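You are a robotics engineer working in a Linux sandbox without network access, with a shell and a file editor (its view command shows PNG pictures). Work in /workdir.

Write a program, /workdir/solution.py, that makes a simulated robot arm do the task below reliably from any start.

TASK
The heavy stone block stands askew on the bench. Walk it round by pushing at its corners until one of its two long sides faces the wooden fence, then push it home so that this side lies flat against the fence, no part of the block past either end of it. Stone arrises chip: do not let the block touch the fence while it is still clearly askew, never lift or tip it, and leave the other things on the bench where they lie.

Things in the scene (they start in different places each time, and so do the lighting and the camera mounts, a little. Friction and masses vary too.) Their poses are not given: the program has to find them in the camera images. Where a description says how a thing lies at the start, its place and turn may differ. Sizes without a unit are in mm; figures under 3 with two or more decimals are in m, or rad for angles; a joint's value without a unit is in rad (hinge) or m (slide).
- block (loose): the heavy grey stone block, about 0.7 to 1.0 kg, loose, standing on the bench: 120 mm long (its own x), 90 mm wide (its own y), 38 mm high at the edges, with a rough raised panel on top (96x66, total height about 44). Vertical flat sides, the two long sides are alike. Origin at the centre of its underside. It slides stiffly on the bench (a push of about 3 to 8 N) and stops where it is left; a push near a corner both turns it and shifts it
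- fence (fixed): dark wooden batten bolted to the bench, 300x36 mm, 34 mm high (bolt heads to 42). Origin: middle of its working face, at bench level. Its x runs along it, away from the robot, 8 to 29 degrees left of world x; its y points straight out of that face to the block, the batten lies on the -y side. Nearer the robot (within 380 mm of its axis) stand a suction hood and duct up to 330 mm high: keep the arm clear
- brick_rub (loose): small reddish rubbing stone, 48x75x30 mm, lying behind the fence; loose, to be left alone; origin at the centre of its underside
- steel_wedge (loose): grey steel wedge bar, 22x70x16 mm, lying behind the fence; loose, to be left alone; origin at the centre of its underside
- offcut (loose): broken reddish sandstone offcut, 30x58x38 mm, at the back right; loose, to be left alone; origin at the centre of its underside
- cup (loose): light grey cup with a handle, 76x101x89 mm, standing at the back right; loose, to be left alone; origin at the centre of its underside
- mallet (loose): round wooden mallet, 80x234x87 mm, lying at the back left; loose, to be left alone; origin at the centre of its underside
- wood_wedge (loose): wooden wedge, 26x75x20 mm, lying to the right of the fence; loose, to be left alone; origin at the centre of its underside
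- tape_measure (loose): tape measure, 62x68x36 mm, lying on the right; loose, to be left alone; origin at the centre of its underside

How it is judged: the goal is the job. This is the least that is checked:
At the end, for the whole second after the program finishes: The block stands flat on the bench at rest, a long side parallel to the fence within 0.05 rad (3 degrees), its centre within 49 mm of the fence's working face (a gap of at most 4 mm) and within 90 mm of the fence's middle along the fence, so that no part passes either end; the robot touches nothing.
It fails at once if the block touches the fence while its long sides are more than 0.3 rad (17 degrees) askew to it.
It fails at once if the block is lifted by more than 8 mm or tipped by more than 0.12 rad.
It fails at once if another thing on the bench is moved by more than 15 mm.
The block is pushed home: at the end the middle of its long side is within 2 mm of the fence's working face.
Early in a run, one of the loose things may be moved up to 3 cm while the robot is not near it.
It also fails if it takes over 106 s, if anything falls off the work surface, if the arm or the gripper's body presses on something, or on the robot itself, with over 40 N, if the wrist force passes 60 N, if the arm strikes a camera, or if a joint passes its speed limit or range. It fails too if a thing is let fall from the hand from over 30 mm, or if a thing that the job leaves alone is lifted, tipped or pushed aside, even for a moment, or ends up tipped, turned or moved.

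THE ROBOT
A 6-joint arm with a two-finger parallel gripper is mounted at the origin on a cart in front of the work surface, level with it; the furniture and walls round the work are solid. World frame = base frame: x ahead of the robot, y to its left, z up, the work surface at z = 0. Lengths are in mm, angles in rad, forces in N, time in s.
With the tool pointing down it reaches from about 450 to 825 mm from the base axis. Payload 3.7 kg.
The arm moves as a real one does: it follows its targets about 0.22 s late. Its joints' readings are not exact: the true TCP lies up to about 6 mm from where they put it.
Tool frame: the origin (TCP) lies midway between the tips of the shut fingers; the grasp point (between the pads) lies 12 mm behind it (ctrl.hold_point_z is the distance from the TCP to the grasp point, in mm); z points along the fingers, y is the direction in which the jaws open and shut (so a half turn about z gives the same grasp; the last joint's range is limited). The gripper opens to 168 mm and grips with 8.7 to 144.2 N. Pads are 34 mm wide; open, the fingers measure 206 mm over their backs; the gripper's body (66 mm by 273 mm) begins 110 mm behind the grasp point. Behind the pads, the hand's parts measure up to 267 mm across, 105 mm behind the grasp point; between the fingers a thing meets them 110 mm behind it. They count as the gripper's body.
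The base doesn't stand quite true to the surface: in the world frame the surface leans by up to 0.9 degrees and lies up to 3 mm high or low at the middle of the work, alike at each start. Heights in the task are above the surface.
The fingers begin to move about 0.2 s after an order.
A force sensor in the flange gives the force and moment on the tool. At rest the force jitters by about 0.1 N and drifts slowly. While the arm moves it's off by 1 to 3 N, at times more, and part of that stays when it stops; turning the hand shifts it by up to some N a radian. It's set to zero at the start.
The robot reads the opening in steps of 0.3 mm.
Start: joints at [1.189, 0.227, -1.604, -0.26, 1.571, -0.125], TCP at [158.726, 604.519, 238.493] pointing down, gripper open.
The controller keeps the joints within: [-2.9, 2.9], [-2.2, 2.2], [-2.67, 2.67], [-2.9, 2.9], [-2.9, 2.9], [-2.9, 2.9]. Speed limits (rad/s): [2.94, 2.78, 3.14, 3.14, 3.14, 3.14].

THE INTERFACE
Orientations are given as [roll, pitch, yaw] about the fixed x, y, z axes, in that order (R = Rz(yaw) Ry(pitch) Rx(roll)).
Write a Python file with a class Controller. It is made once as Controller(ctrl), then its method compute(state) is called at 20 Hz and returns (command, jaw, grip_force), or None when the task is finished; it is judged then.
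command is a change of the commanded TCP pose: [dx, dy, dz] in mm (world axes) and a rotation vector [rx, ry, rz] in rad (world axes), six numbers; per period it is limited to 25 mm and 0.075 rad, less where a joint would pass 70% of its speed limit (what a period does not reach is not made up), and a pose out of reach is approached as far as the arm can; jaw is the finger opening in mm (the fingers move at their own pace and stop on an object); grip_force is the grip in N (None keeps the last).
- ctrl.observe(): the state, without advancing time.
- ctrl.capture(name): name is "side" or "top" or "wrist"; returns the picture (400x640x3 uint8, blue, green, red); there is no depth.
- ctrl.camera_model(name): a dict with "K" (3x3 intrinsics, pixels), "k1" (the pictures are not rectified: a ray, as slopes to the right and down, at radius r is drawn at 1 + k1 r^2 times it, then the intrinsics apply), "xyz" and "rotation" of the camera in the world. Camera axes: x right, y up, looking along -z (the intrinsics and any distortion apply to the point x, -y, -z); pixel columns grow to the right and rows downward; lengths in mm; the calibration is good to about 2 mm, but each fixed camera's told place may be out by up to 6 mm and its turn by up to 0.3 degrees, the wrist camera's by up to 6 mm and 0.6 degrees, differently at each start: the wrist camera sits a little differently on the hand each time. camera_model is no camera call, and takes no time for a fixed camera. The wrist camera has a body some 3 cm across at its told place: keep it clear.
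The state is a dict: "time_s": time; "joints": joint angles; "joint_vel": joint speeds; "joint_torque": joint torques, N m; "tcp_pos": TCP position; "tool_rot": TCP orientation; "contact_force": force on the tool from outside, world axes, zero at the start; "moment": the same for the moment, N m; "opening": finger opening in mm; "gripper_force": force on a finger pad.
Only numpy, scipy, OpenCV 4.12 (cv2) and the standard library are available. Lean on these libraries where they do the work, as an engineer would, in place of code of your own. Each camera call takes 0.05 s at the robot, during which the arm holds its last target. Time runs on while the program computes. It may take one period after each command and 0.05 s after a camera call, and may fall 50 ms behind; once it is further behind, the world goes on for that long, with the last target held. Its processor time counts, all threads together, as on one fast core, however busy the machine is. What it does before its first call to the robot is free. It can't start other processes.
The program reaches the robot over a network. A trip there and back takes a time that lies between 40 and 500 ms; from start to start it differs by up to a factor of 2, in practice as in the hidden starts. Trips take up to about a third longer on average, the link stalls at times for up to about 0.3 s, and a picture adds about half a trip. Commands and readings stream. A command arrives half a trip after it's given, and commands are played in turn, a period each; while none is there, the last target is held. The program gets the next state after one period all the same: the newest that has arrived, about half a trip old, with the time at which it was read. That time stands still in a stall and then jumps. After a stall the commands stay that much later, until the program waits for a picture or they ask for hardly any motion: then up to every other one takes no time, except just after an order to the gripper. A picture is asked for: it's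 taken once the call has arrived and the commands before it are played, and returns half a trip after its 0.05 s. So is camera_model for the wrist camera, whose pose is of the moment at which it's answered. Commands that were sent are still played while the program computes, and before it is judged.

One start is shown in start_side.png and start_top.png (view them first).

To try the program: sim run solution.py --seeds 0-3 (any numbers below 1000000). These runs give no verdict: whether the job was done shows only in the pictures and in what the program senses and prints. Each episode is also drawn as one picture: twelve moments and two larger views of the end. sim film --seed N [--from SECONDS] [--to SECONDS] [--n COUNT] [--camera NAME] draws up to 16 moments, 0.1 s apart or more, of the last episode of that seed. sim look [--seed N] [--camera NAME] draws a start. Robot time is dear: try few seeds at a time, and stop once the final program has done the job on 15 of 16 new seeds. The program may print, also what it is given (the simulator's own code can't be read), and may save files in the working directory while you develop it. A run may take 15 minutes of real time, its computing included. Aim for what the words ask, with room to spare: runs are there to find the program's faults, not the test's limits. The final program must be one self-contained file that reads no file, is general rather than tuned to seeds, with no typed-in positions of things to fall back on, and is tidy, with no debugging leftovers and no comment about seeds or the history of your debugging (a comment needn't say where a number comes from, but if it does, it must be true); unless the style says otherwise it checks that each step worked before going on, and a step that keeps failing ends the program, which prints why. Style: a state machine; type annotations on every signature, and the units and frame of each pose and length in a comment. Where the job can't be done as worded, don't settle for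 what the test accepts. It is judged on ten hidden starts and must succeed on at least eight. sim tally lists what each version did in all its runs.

View /workdir/start_side.png

View /workdir/start_top.png

```bash
cd /workdir; ls -la; sim --help; sim run --help; sim look --help; sim film --help; nproc; python3 -V
```

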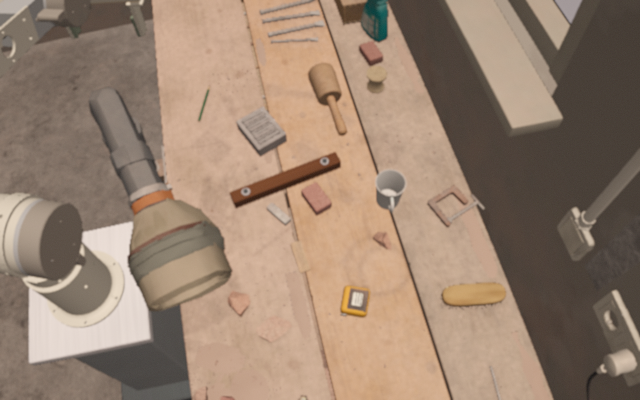

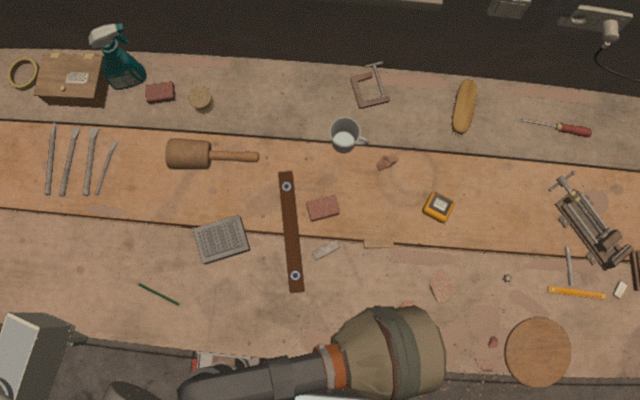

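```text
total 760
drwxr-xr-x  3 agent agent   4096 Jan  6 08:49 .
drwxr-xr-x 23 root  root    4096 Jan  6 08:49 ..
drwxr-xr-x  2 agent agent   4096 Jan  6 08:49 pics
-rw-r--r--  1 agent agent 334943 Jan  1  1970 start_side.png
-rw-r--r--  1 agent agent 428729 Jan  1  1970 start_top.png
usage: sim [-h] {run,look,film,tally} ...

positional arguments:
  {run,look,film,tally}

options:
  -h, --help            show this help message and exit
usage: sim run [-h] [--seeds SEEDS] [--film] program

positional arguments:
  program

options:
  -h, --help     show this help message and exit
  --seeds SEEDS
  --film
usage: sim look [-h] [--seed SEED] [--camera CAMERA]

options:
  -h, --help       show this help message and exit
  --seed SEED
  --camera CAMERA
usage: sim film [-h] [--seed SEED] [--from START] [--to STOP] [--n N]
                [--camera CAMERA]

options:
  -h, --help       show this help message and exit
  --seed SEED
  --from START
  --to STOP
  --n N
  --camera CAMERA
4
Python 3.13.15
```

```bash
cd /workdir; mkdir -p d; cat > probe.py <<'E'
import numpy as np, cv2, pickle, time, os
class Controller:
    def __init__(s, ctrl):
        s.c=ctrl
        print([a for a in dir(ctrl) if not a.startswith('_')], ctrl.hold_point_z)
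        out={}
        for n in ('side','top','wrist'):
            t0=ctrl.observe()['time_s']
            out[n]=(ctrl.capture(n),ctrl.camera_model(n))
            print(n,out[n][1],t0,ctrl.observe()['time_s'])
        out['state']=ctrl.observe()
        print(out['state'])
        k=len([f for f in os.listdir('d') if f.startswith('p')])
        pickle.dump(out,open('d/p%d_%d.pkl'%(k,os.getpid()),'wb'))
    def compute(s,st): return None
E
sim run probe.py --seeds 0-3; ls d pics; sim look --seed 5 --camera top; sim tally
```

```text
seed 0: ran (2.93 s)
  peaks (forces smoothed over 0.04 s; joint_speed as a share of its limit): {'wrist_N': 0.06, 'joint_speed': 0.0}
  printed:
    ['Unreachable', 'camera_model', 'capture', 'hold_point_z', 'observe'] 11.5
    side {'K': array([[527.46922738,   0.        , 323.57725625],
           [  0.        , 527.46922738, 202.13142175],
           [  0.        ,   0.        ,   1.        ]]), 'k1': -0.13020335673344355, 'xyz': array([ 491.11199731, -546.85762754, 1177.63890503]), 'rotation': array([ 0.51323893,  0.01782143, -0.21923296])} 0.0 0.325
    top {'K': array([[542.91455357,   0.        , 319.22980481],
           [  0.        , 542.91455357, 198.84901131],
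           [  0.        ,   0.        ,   1.        ]]), 'k1': -0.17507700509124507, 'xyz': array([ 380.31463164,  107.22724973, 1328.57159199]), 'rotation': array([ 0.19278444,  0.00251091, -1.56822353])} 0.325 0.775
    wrist {'K': array([[349.81984455,   0.        , 321.31333597],
           [  0.        , 349.81984455, 198.14553765],
           [  0.        ,   0.        ,   1.        ]]), 'k1': -0.05325959115089892, 'xyz': array([203.02065384, 691.95214165, 457.9060333 ]), 'rotation': array([-2.83562690e-01, -6.32380032e-06, -2.56151117e-01])} 0.775 1.4917
    {'time_s': 1.4917, 'joints': array([ 1.18890257,  0.22660139, -1.60421548, -0.25952598,  1.57078015,
           -0.12509277]), 'joint_vel': array([-3.13807295e-04,  3.88987057e-04,  7.07379907e-04, -3.47502149e-04,
            6.75353204e-04, -7.60221918e-05]), 'joint_torque': array([-1.79416484e-01, -5.03407268e+01,  3.69307738e+01, -8.75812135e+00,
           -3.58121384e-02,  1.25849150e-03]), 'tcp_pos': array([158.67278348, 604.37355895, 238.37446492]), 'tool_rot': array([-3.14154700e+00,  4.92723243e-04,  1.31399536e+00]), 'contact_force': array([ 0.06202353, -0.23858144, -0.06012199]), 'moment': array([-0.00934429,  0.01102662, -0.00031074]), 'gripper_force': 0.0, 'opening': 167.874}
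seed 1: ran (3.21 s)
  peaks (forces smoothed over 0.04 s; joint_speed as a share of its limit): {'wrist_N': 0.06, 'joint_speed': 0.0}
  printed:
    ['Unreachable', 'camera_model', 'capture', 'hold_point_z', 'observe'] 11.5
    side {'K': array([[527.46922738,   0.        , 323.57725625],
           [  0.        , 527.46922738, 202.13142175],
           [  0.        ,   0.        ,   1.        ]]), 'k1': -0.13020335673344355, 'xyz': array([ 508.76925159, -541.9801314 , 1200.80879709]), 'rotation': array([ 0.48775592,  0.009851  , -0.18588528])} 0.0 0.375
    top {'K': array([[542.91455357,   0.        , 319.22980481],
           [  0.        , 542.91455357, 198.84901131],
           [  0.        ,   0.        ,   1.        ]]), 'k1': -0.17507700509124507, 'xyz': array([ 380.07628435,   96.55884861, 1324.03602932]), 'rotation': array([ 1.68266387e-01,  1.40461459e-03, -1.58983655e+00])} 0.375 0.9
    wrist {'K': array([[349.81984455,   0.        , 321.31333597],
           [  0.        , 349.81984455, 198.14553765],
           [  0.        ,   0.        ,   1.        ]]), 'k1': -0.05325959115089892, 'xyz': array([203.01860932, 691.95300112, 457.90932359]), 'rotation': array([-2.83562755e-01, -6.07559483e-06, -2.56150684e-01])} 0.9 1.75
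    {'time_s': 1.75, 'joints': array([ 1.18887834,  0.22658888, -1.60420038, -0.25952265,  1.57080739,
           -0.12509427]), 'joint_vel': array([ 3.50069452e-04, -3.99450044e-04, -5.31372768e-05,  3.06776580e-04,
           -1.02559781e-03,  5.82659623e-04]), 'joint_torque': array([-1.81498749e-01, -5.03402438e+01,  3.69304541e+01, -8.75711095e+00,
           -3.49289524e-02, -1.83090053e-03]), 'tcp_pos': array([158.68168331, 604.37832056, 238.38968168]), 'tool_rot': array([-3.14152300e+00,  4.65231824e-04,  1.31397263e+00]), 'contact_force': array([-0.08940773,  0.04585132,  0.14464204]), 'moment': array([0.00882887, 0.00911201, 0.00040714]), 'gripper_force': 0.0, 'opening': 167.874}
seed 2: ran (2.61 s)
  peaks (forces smoothed over 0.04 s; joint_speed as a share of its limit): {'wrist_N': 0.06, 'joint_speed': 0.0}
  printed:
    ['Unreachable', 'camera_model', 'capture', 'hold_point_z', 'observe'] 11.5
    side {'K': array([[527.46922738,   0.        , 323.57725625],
           [  0.        , 527.46922738, 202.13142175],
           [  0.        ,   0.        ,   1.        ]]), 'k1': -0.13020335673344355, 'xyz': array([ 513.83237549, -547.00850384, 1195.85467263]), 'rotation': array([ 0.52881   ,  0.0113419 , -0.20107637])} 0.0 0.2667
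    top {'K': array([[542.91455357,   0.        , 319.22980481],
           [  0.        , 542.91455357, 198.84901131],
           [  0.        ,   0.        ,   1.        ]]), 'k1': -0.17507700509124507, 'xyz': array([ 366.44153746,   88.89219298, 1352.91184595]), 'rotation': array([ 0.18758492,  0.01319315, -1.59979072])} 0.2667 0.625
    wrist {'K': array([[349.81984455,   0.        , 321.31333597],
           [  0.        , 349.81984455, 198.14553765],
           [  0.        ,   0.        ,   1.        ]]), 'k1': -0.05325959115089892, 'xyz': array([203.01755357, 691.94804765, 457.91461328]), 'rotation': array([-2.83562552e-01, -6.36287455e-06, -2.56150682e-01])} 0.625 1.2083
    {'time_s': 1.2083, 'joints': array([ 1.18890499,  0.22662234, -1.60421234, -0.25951995,  1.5708074 ,
           -0.12511721]), 'joint_vel': array([-0.0004193 , -0.0005666 ,  0.00026486,  0.00034573,  0.000157  ,
            0.0007903 ]), 'joint_torque': array([-1.83795082e-01, -5.03398507e+01,  3.69298880e+01, -8.75312255e+00,
           -3.37664360e-02,  3.37337445e-03]), 'tcp_pos': array([158.66260398, 604.37514294, 238.3618026 ]), 'tool_rot': array([-3.14151698e+00,  5.12971782e-04,  1.31402221e+00]), 'contact_force': array([-0.16685814, -0.16584999, -0.03515183]), 'moment': array([ 0.00323481,  0.00232764, -0.00671319]), 'gripper_force': 0.0, 'opening': 167.874}
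seed 3: ran (3.27 s)
  peaks (forces smoothed over 0.04 s; joint_speed as a share of its limit): {'wrist_N': 0.06, 'joint_speed': 0.0}
  printed:
    ['Unreachable', 'camera_model', 'capture', 'hold_point_z', 'observe'] 11.5
    side {'K': array([[527.46922738,   0.        , 323.57725625],
           [  0.        , 527.46922738, 202.13142175],
           [  0.        ,   0.        ,   1.        ]]), 'k1': -0.13020335673344355, 'xyz': array([ 490.77440973, -549.44912899, 1192.61364685]), 'rotation': array([ 0.51873928, -0.0114138 , -0.1874502 ])} 0.0 0.375
    top {'K': array([[542.91455357,   0.        , 319.22980481],
           [  0.        , 542.91455357, 198.84901131],
           [  0.        ,   0.        ,   1.        ]]), 'k1': -0.17507700509124507, 'xyz': array([ 381.67533368,   88.49121329, 1347.77744546]), 'rotation': array([ 0.17522027,  0.00990232, -1.58313358])} 0.375 0.9167
    wrist {'K': array([[349.81984455,   0.        , 321.31333597],
           [  0.        , 349.81984455, 198.14553765],
           [  0.        ,   0.        ,   1.        ]]), 'k1': -0.05325959115089892, 'xyz': array([203.02001605, 691.95107986, 457.90802444]), 'rotation': array([-2.83562638e-01, -6.63695973e-06, -2.56150897e-01])} 0.9167 1.8
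    {'time_s': 1.8, 'joints': array([ 1.18891488,  0.22660592, -1.60420129, -0.25953204,  1.57080968,
           -0.12510946]), 'joint_vel': array([-2.95651186e-04, -3.38692011e-04,  2.63731772e-04, -6.21819643e-05,
           -3.50293335e-04, -6.95348498e-04]), 'joint_torque': array([-1.81018590e-01, -5.03353505e+01,  3.69245448e+01, -8.75353205e+00,
           -3.56166700e-02, -1.26152802e-03]), 'tcp_pos': array([158.65944448, 604.38565512, 238.38078366]), 'tool_rot': array([-3.14151965e+00,  4.73435485e-04,  1.31402436e+00]), 'contact_force': array([-0.25007092,  0.07076556, -0.13564298]), 'moment': array([ 0.01115191, -0.00073652, -0.00036397]), 'gripper_force': 0.0, 'opening': 167.874}
4 run
d:
p0_869.pkl
p1_867.pkl
p2_873.pkl
p3_868.pkl

pics:
picture: /workdir/pics/look_1.png
version 1, probe.py: 4 runs, on seeds 0-3; peak wrist force 0 N, highest fall 0 mm, largest shift of a thing to be left alone 0 mm
The program as it stands hasn't run.
```

```bash
cd /workdir; cat > v.py <<'E'
import pickle,glob,cv2,numpy as np
rows=[]
for f in sorted(glob.glob('d/p*.pkl')):
    o=pickle.load(open(f,'rb'))
    rows.append(np.hstack([o[n][0] for n in ('side','top','wrist')]))
cv2.imwrite('a.png',np.vstack(rows))
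E
python3 v.py
```

View /workdir/a.png

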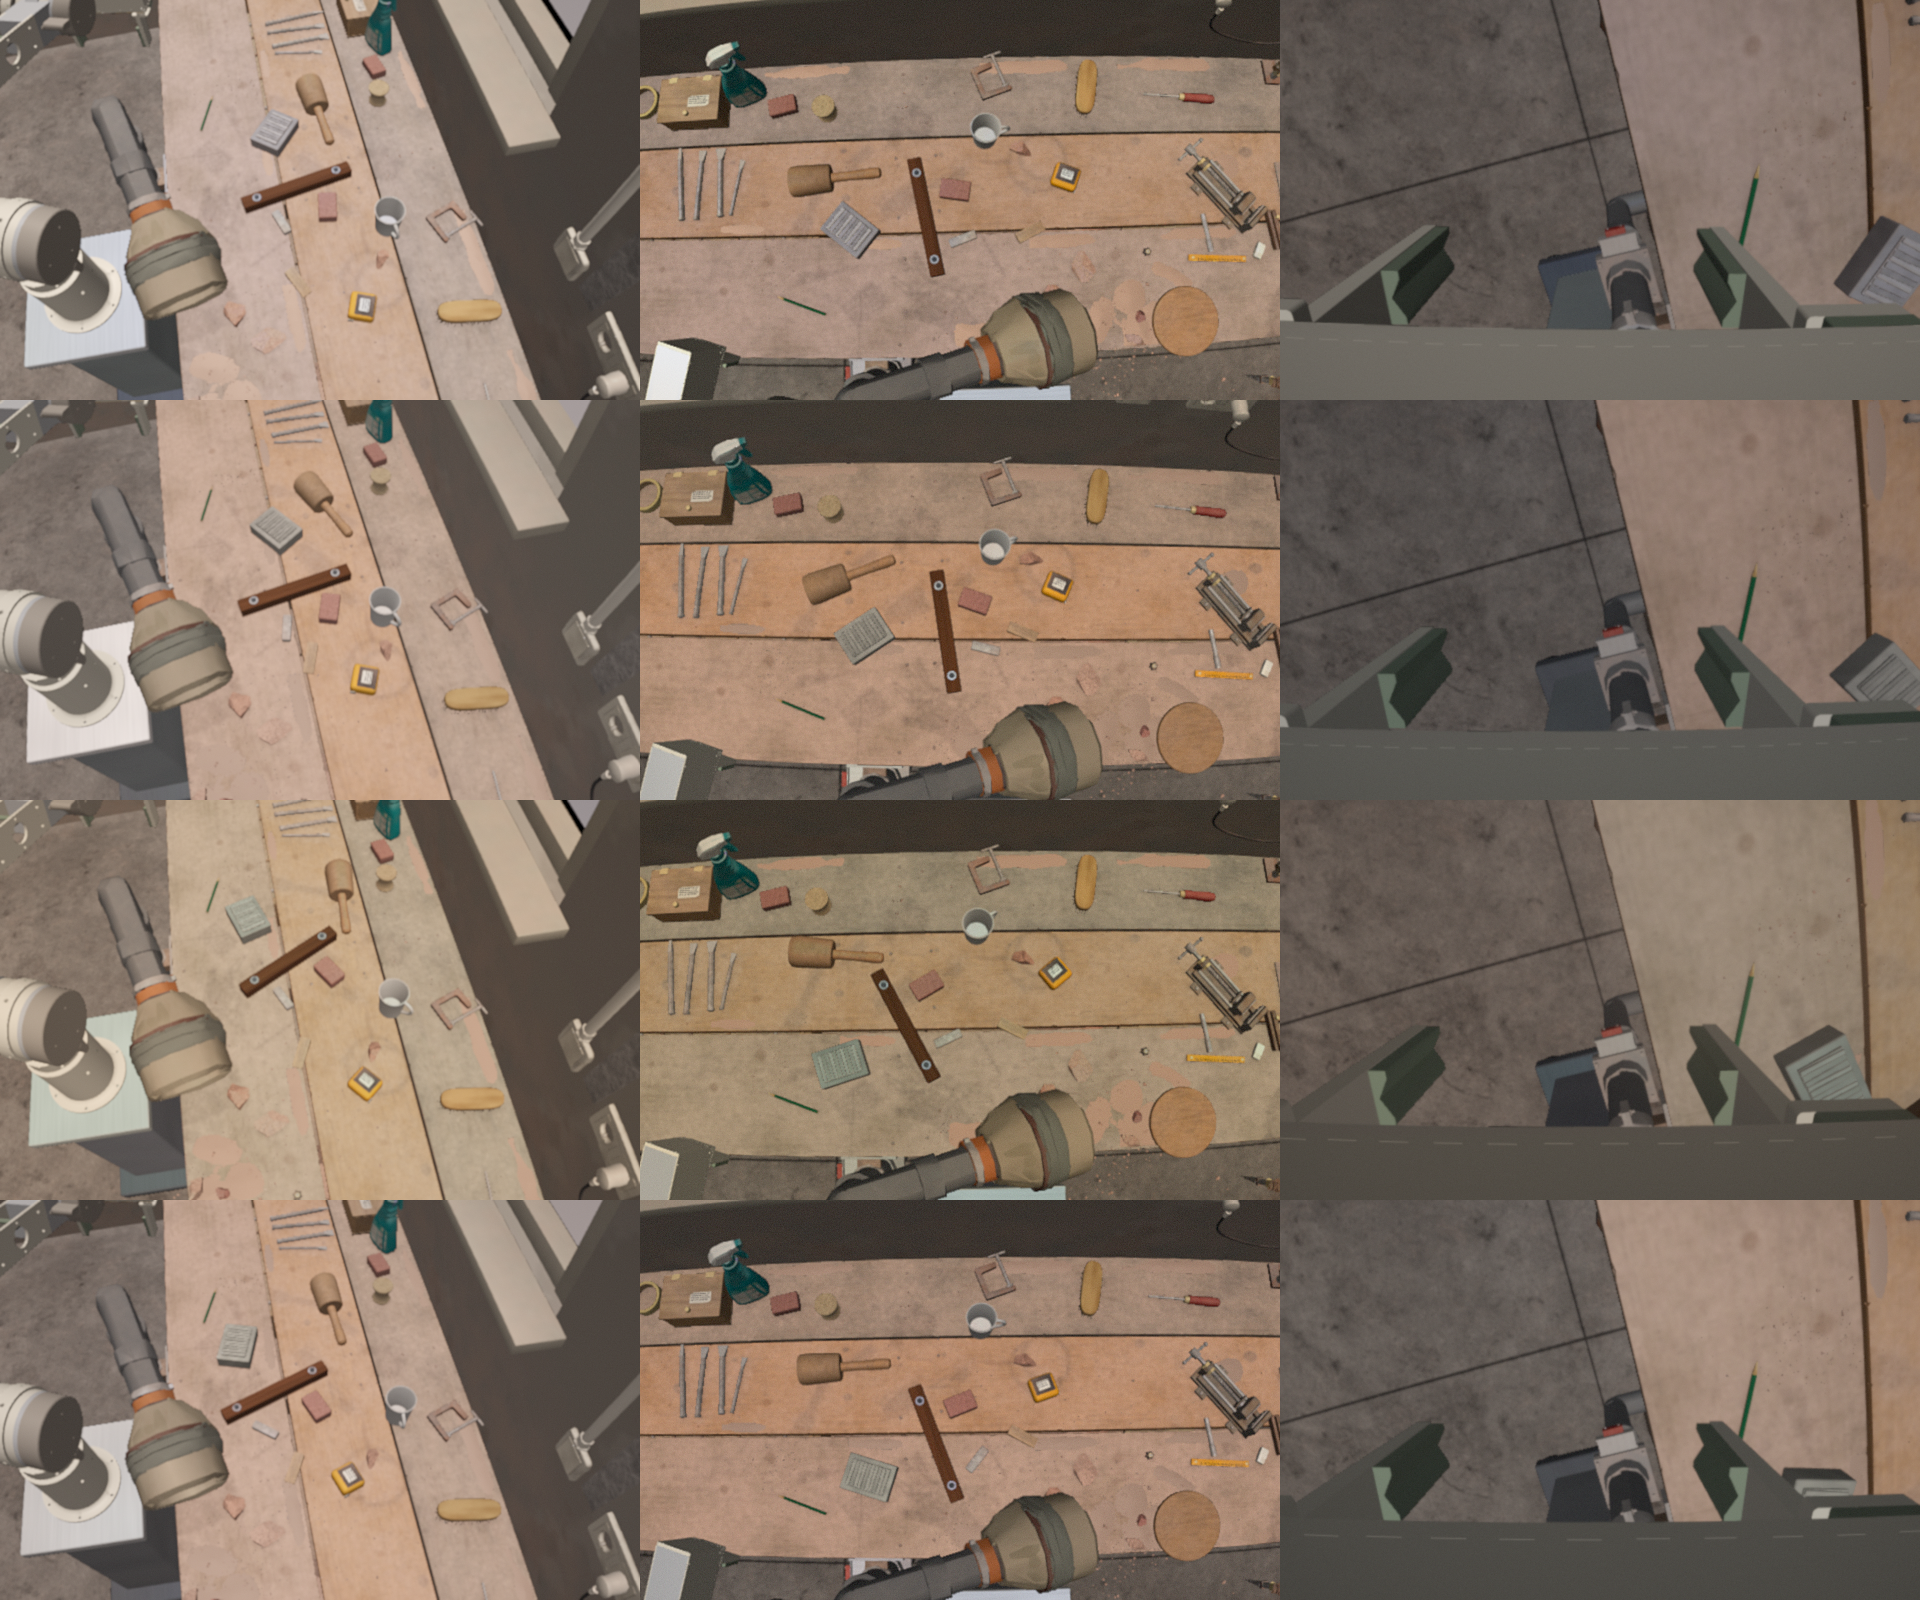

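```bash
cd /workdir; cat > cam.py <<'E'
import numpy as np, cv2
from scipy.spatial.transform import Rotation as Ro
def proj(m,P):
    R=Ro.from_euler('xyz',m['rotation']).as_matrix()
    c=(P-m['xyz'])@R
    x=c[...,0]/-c[...,2]; y=c[...,1]/c[...,2]
    f=1+m['k1']*(x*x+y*y); K=m['K']
    return np.stack([K[0,0]*x*f+K[0,2],K[1,1]*y*f+K[1,2]],-1)
def ortho(img,m,z,x0=300,x1=950,y0=-100,y1=550,s=1.):
    X,Y=np.meshgrid(np.arange(x1,x0,-s),np.arange(y1,y0,-s),indexing='ij')
    uv=proj(m,np.stack([X,Y,np.full_like(X,z,dtype=float)],-1)).astype(np.float32)
    o=cv2.remap(img,uv[...,0],uv[...,1],cv2.INTER_CUBIC)
    return o
E
cat > v.py <<'E'
import pickle,glob,cv2,numpy as np
from cam import *
rows=[]
for f in sorted(glob.glob('d/p*.pkl'))[:3]:
    o=pickle.load(open(f,'rb'))
    r=[]
    for n in ('side','top'):
        a=ortho(*o[n],38)
        for k in range(50,650,100):
            a[k,::6]=255;a[::6,k]=255
        r.append(a)
    rows.append(np.vstack(r))
cv2.imwrite('a.png',np.hstack(rows))
E
python3 v.py
```

View /workdir/a.png

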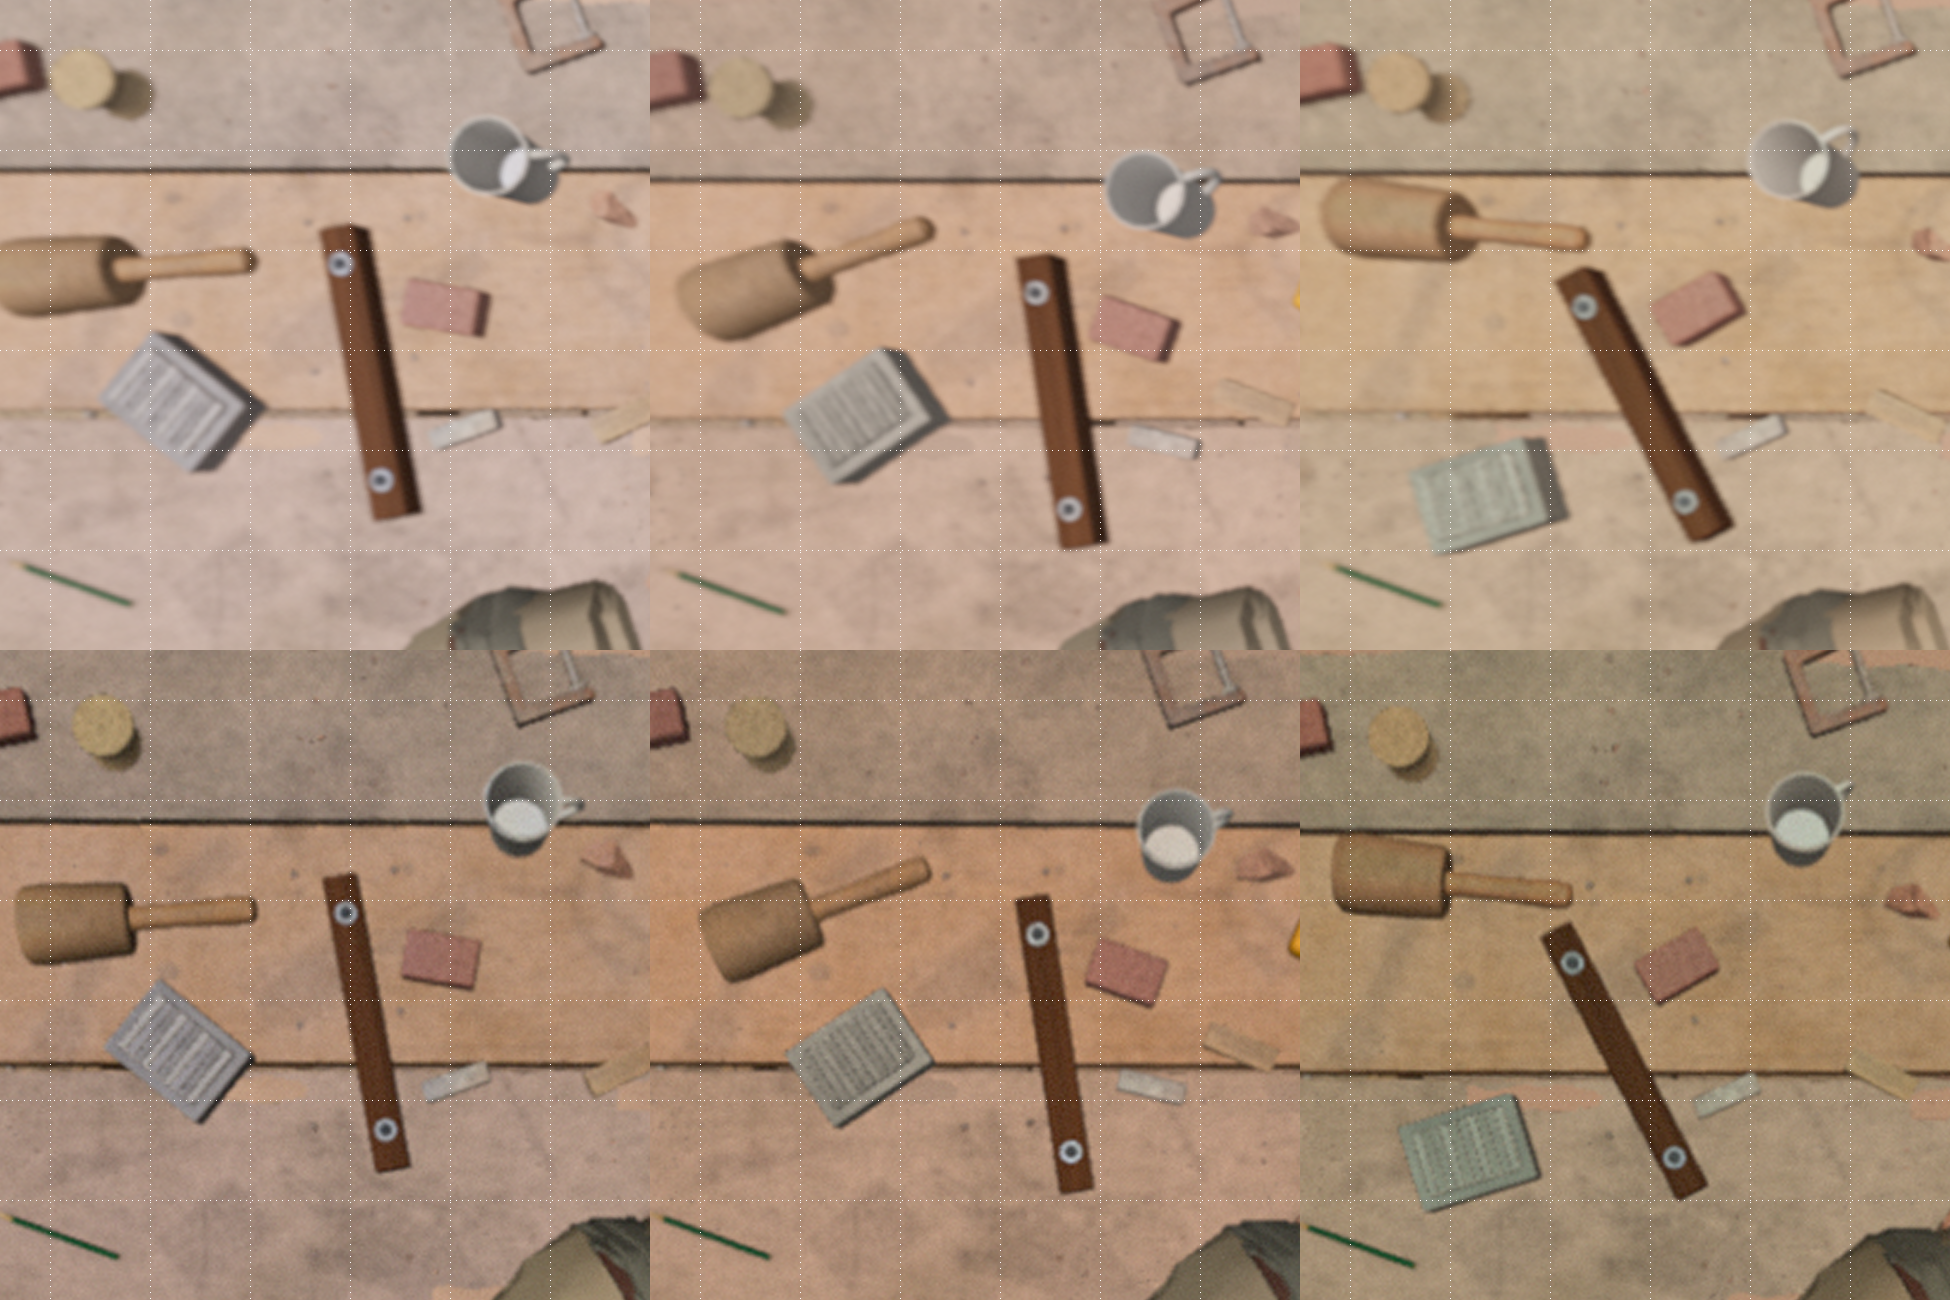

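```bash
cd /workdir; cat > probe.py <<'E'
import pickle, os
class Controller:
    def __init__(s, ctrl):
        out={n:(ctrl.capture(n),ctrl.camera_model(n)) for n in ('side','top')}
        pickle.dump(out,open('d/pp_%d.pkl'%(os.getpid()),'wb'))
    def compute(s,st): return None
E
sim run probe.py --seeds 4-19 | grep seed; cat > v.py <<'E'
import pickle,glob,cv2,numpy as np
from cam import *
r=[]
for f in sorted(glob.glob('d/p*.pkl')):
    o=pickle.load(open(f,'rb'))
    a=ortho(*o['top'],38,300,850,50,600,1.4)
    r.append(a)
cv2.imwrite('a.png',np.vstack([np.hstack(r[i:i+5]) for i in range(0,20,5)]))
E
python3 v.py
```

View /workdir/a.png

```text
seed 4: ran (2.53 s)
seed 5: ran (2.58 s)
seed 6: ran (2.21 s)
seed 7: ran (2.16 s)
seed 8: ran (2.05 s)
seed 9: ran (2.03 s)
seed 10: ran (2.23 s)
seed 11: ran (2.48 s)
seed 12: ran (2.2 s)
seed 13: ran (2.25 s)
seed 14: ran (2.47 s)
seed 15: ran (2.38 s)
seed 16: ran (2.45 s)
seed 17: ran (2.06 s)
seed 18: ran (2.22 s)
seed 19: ran (2.43 s)
```

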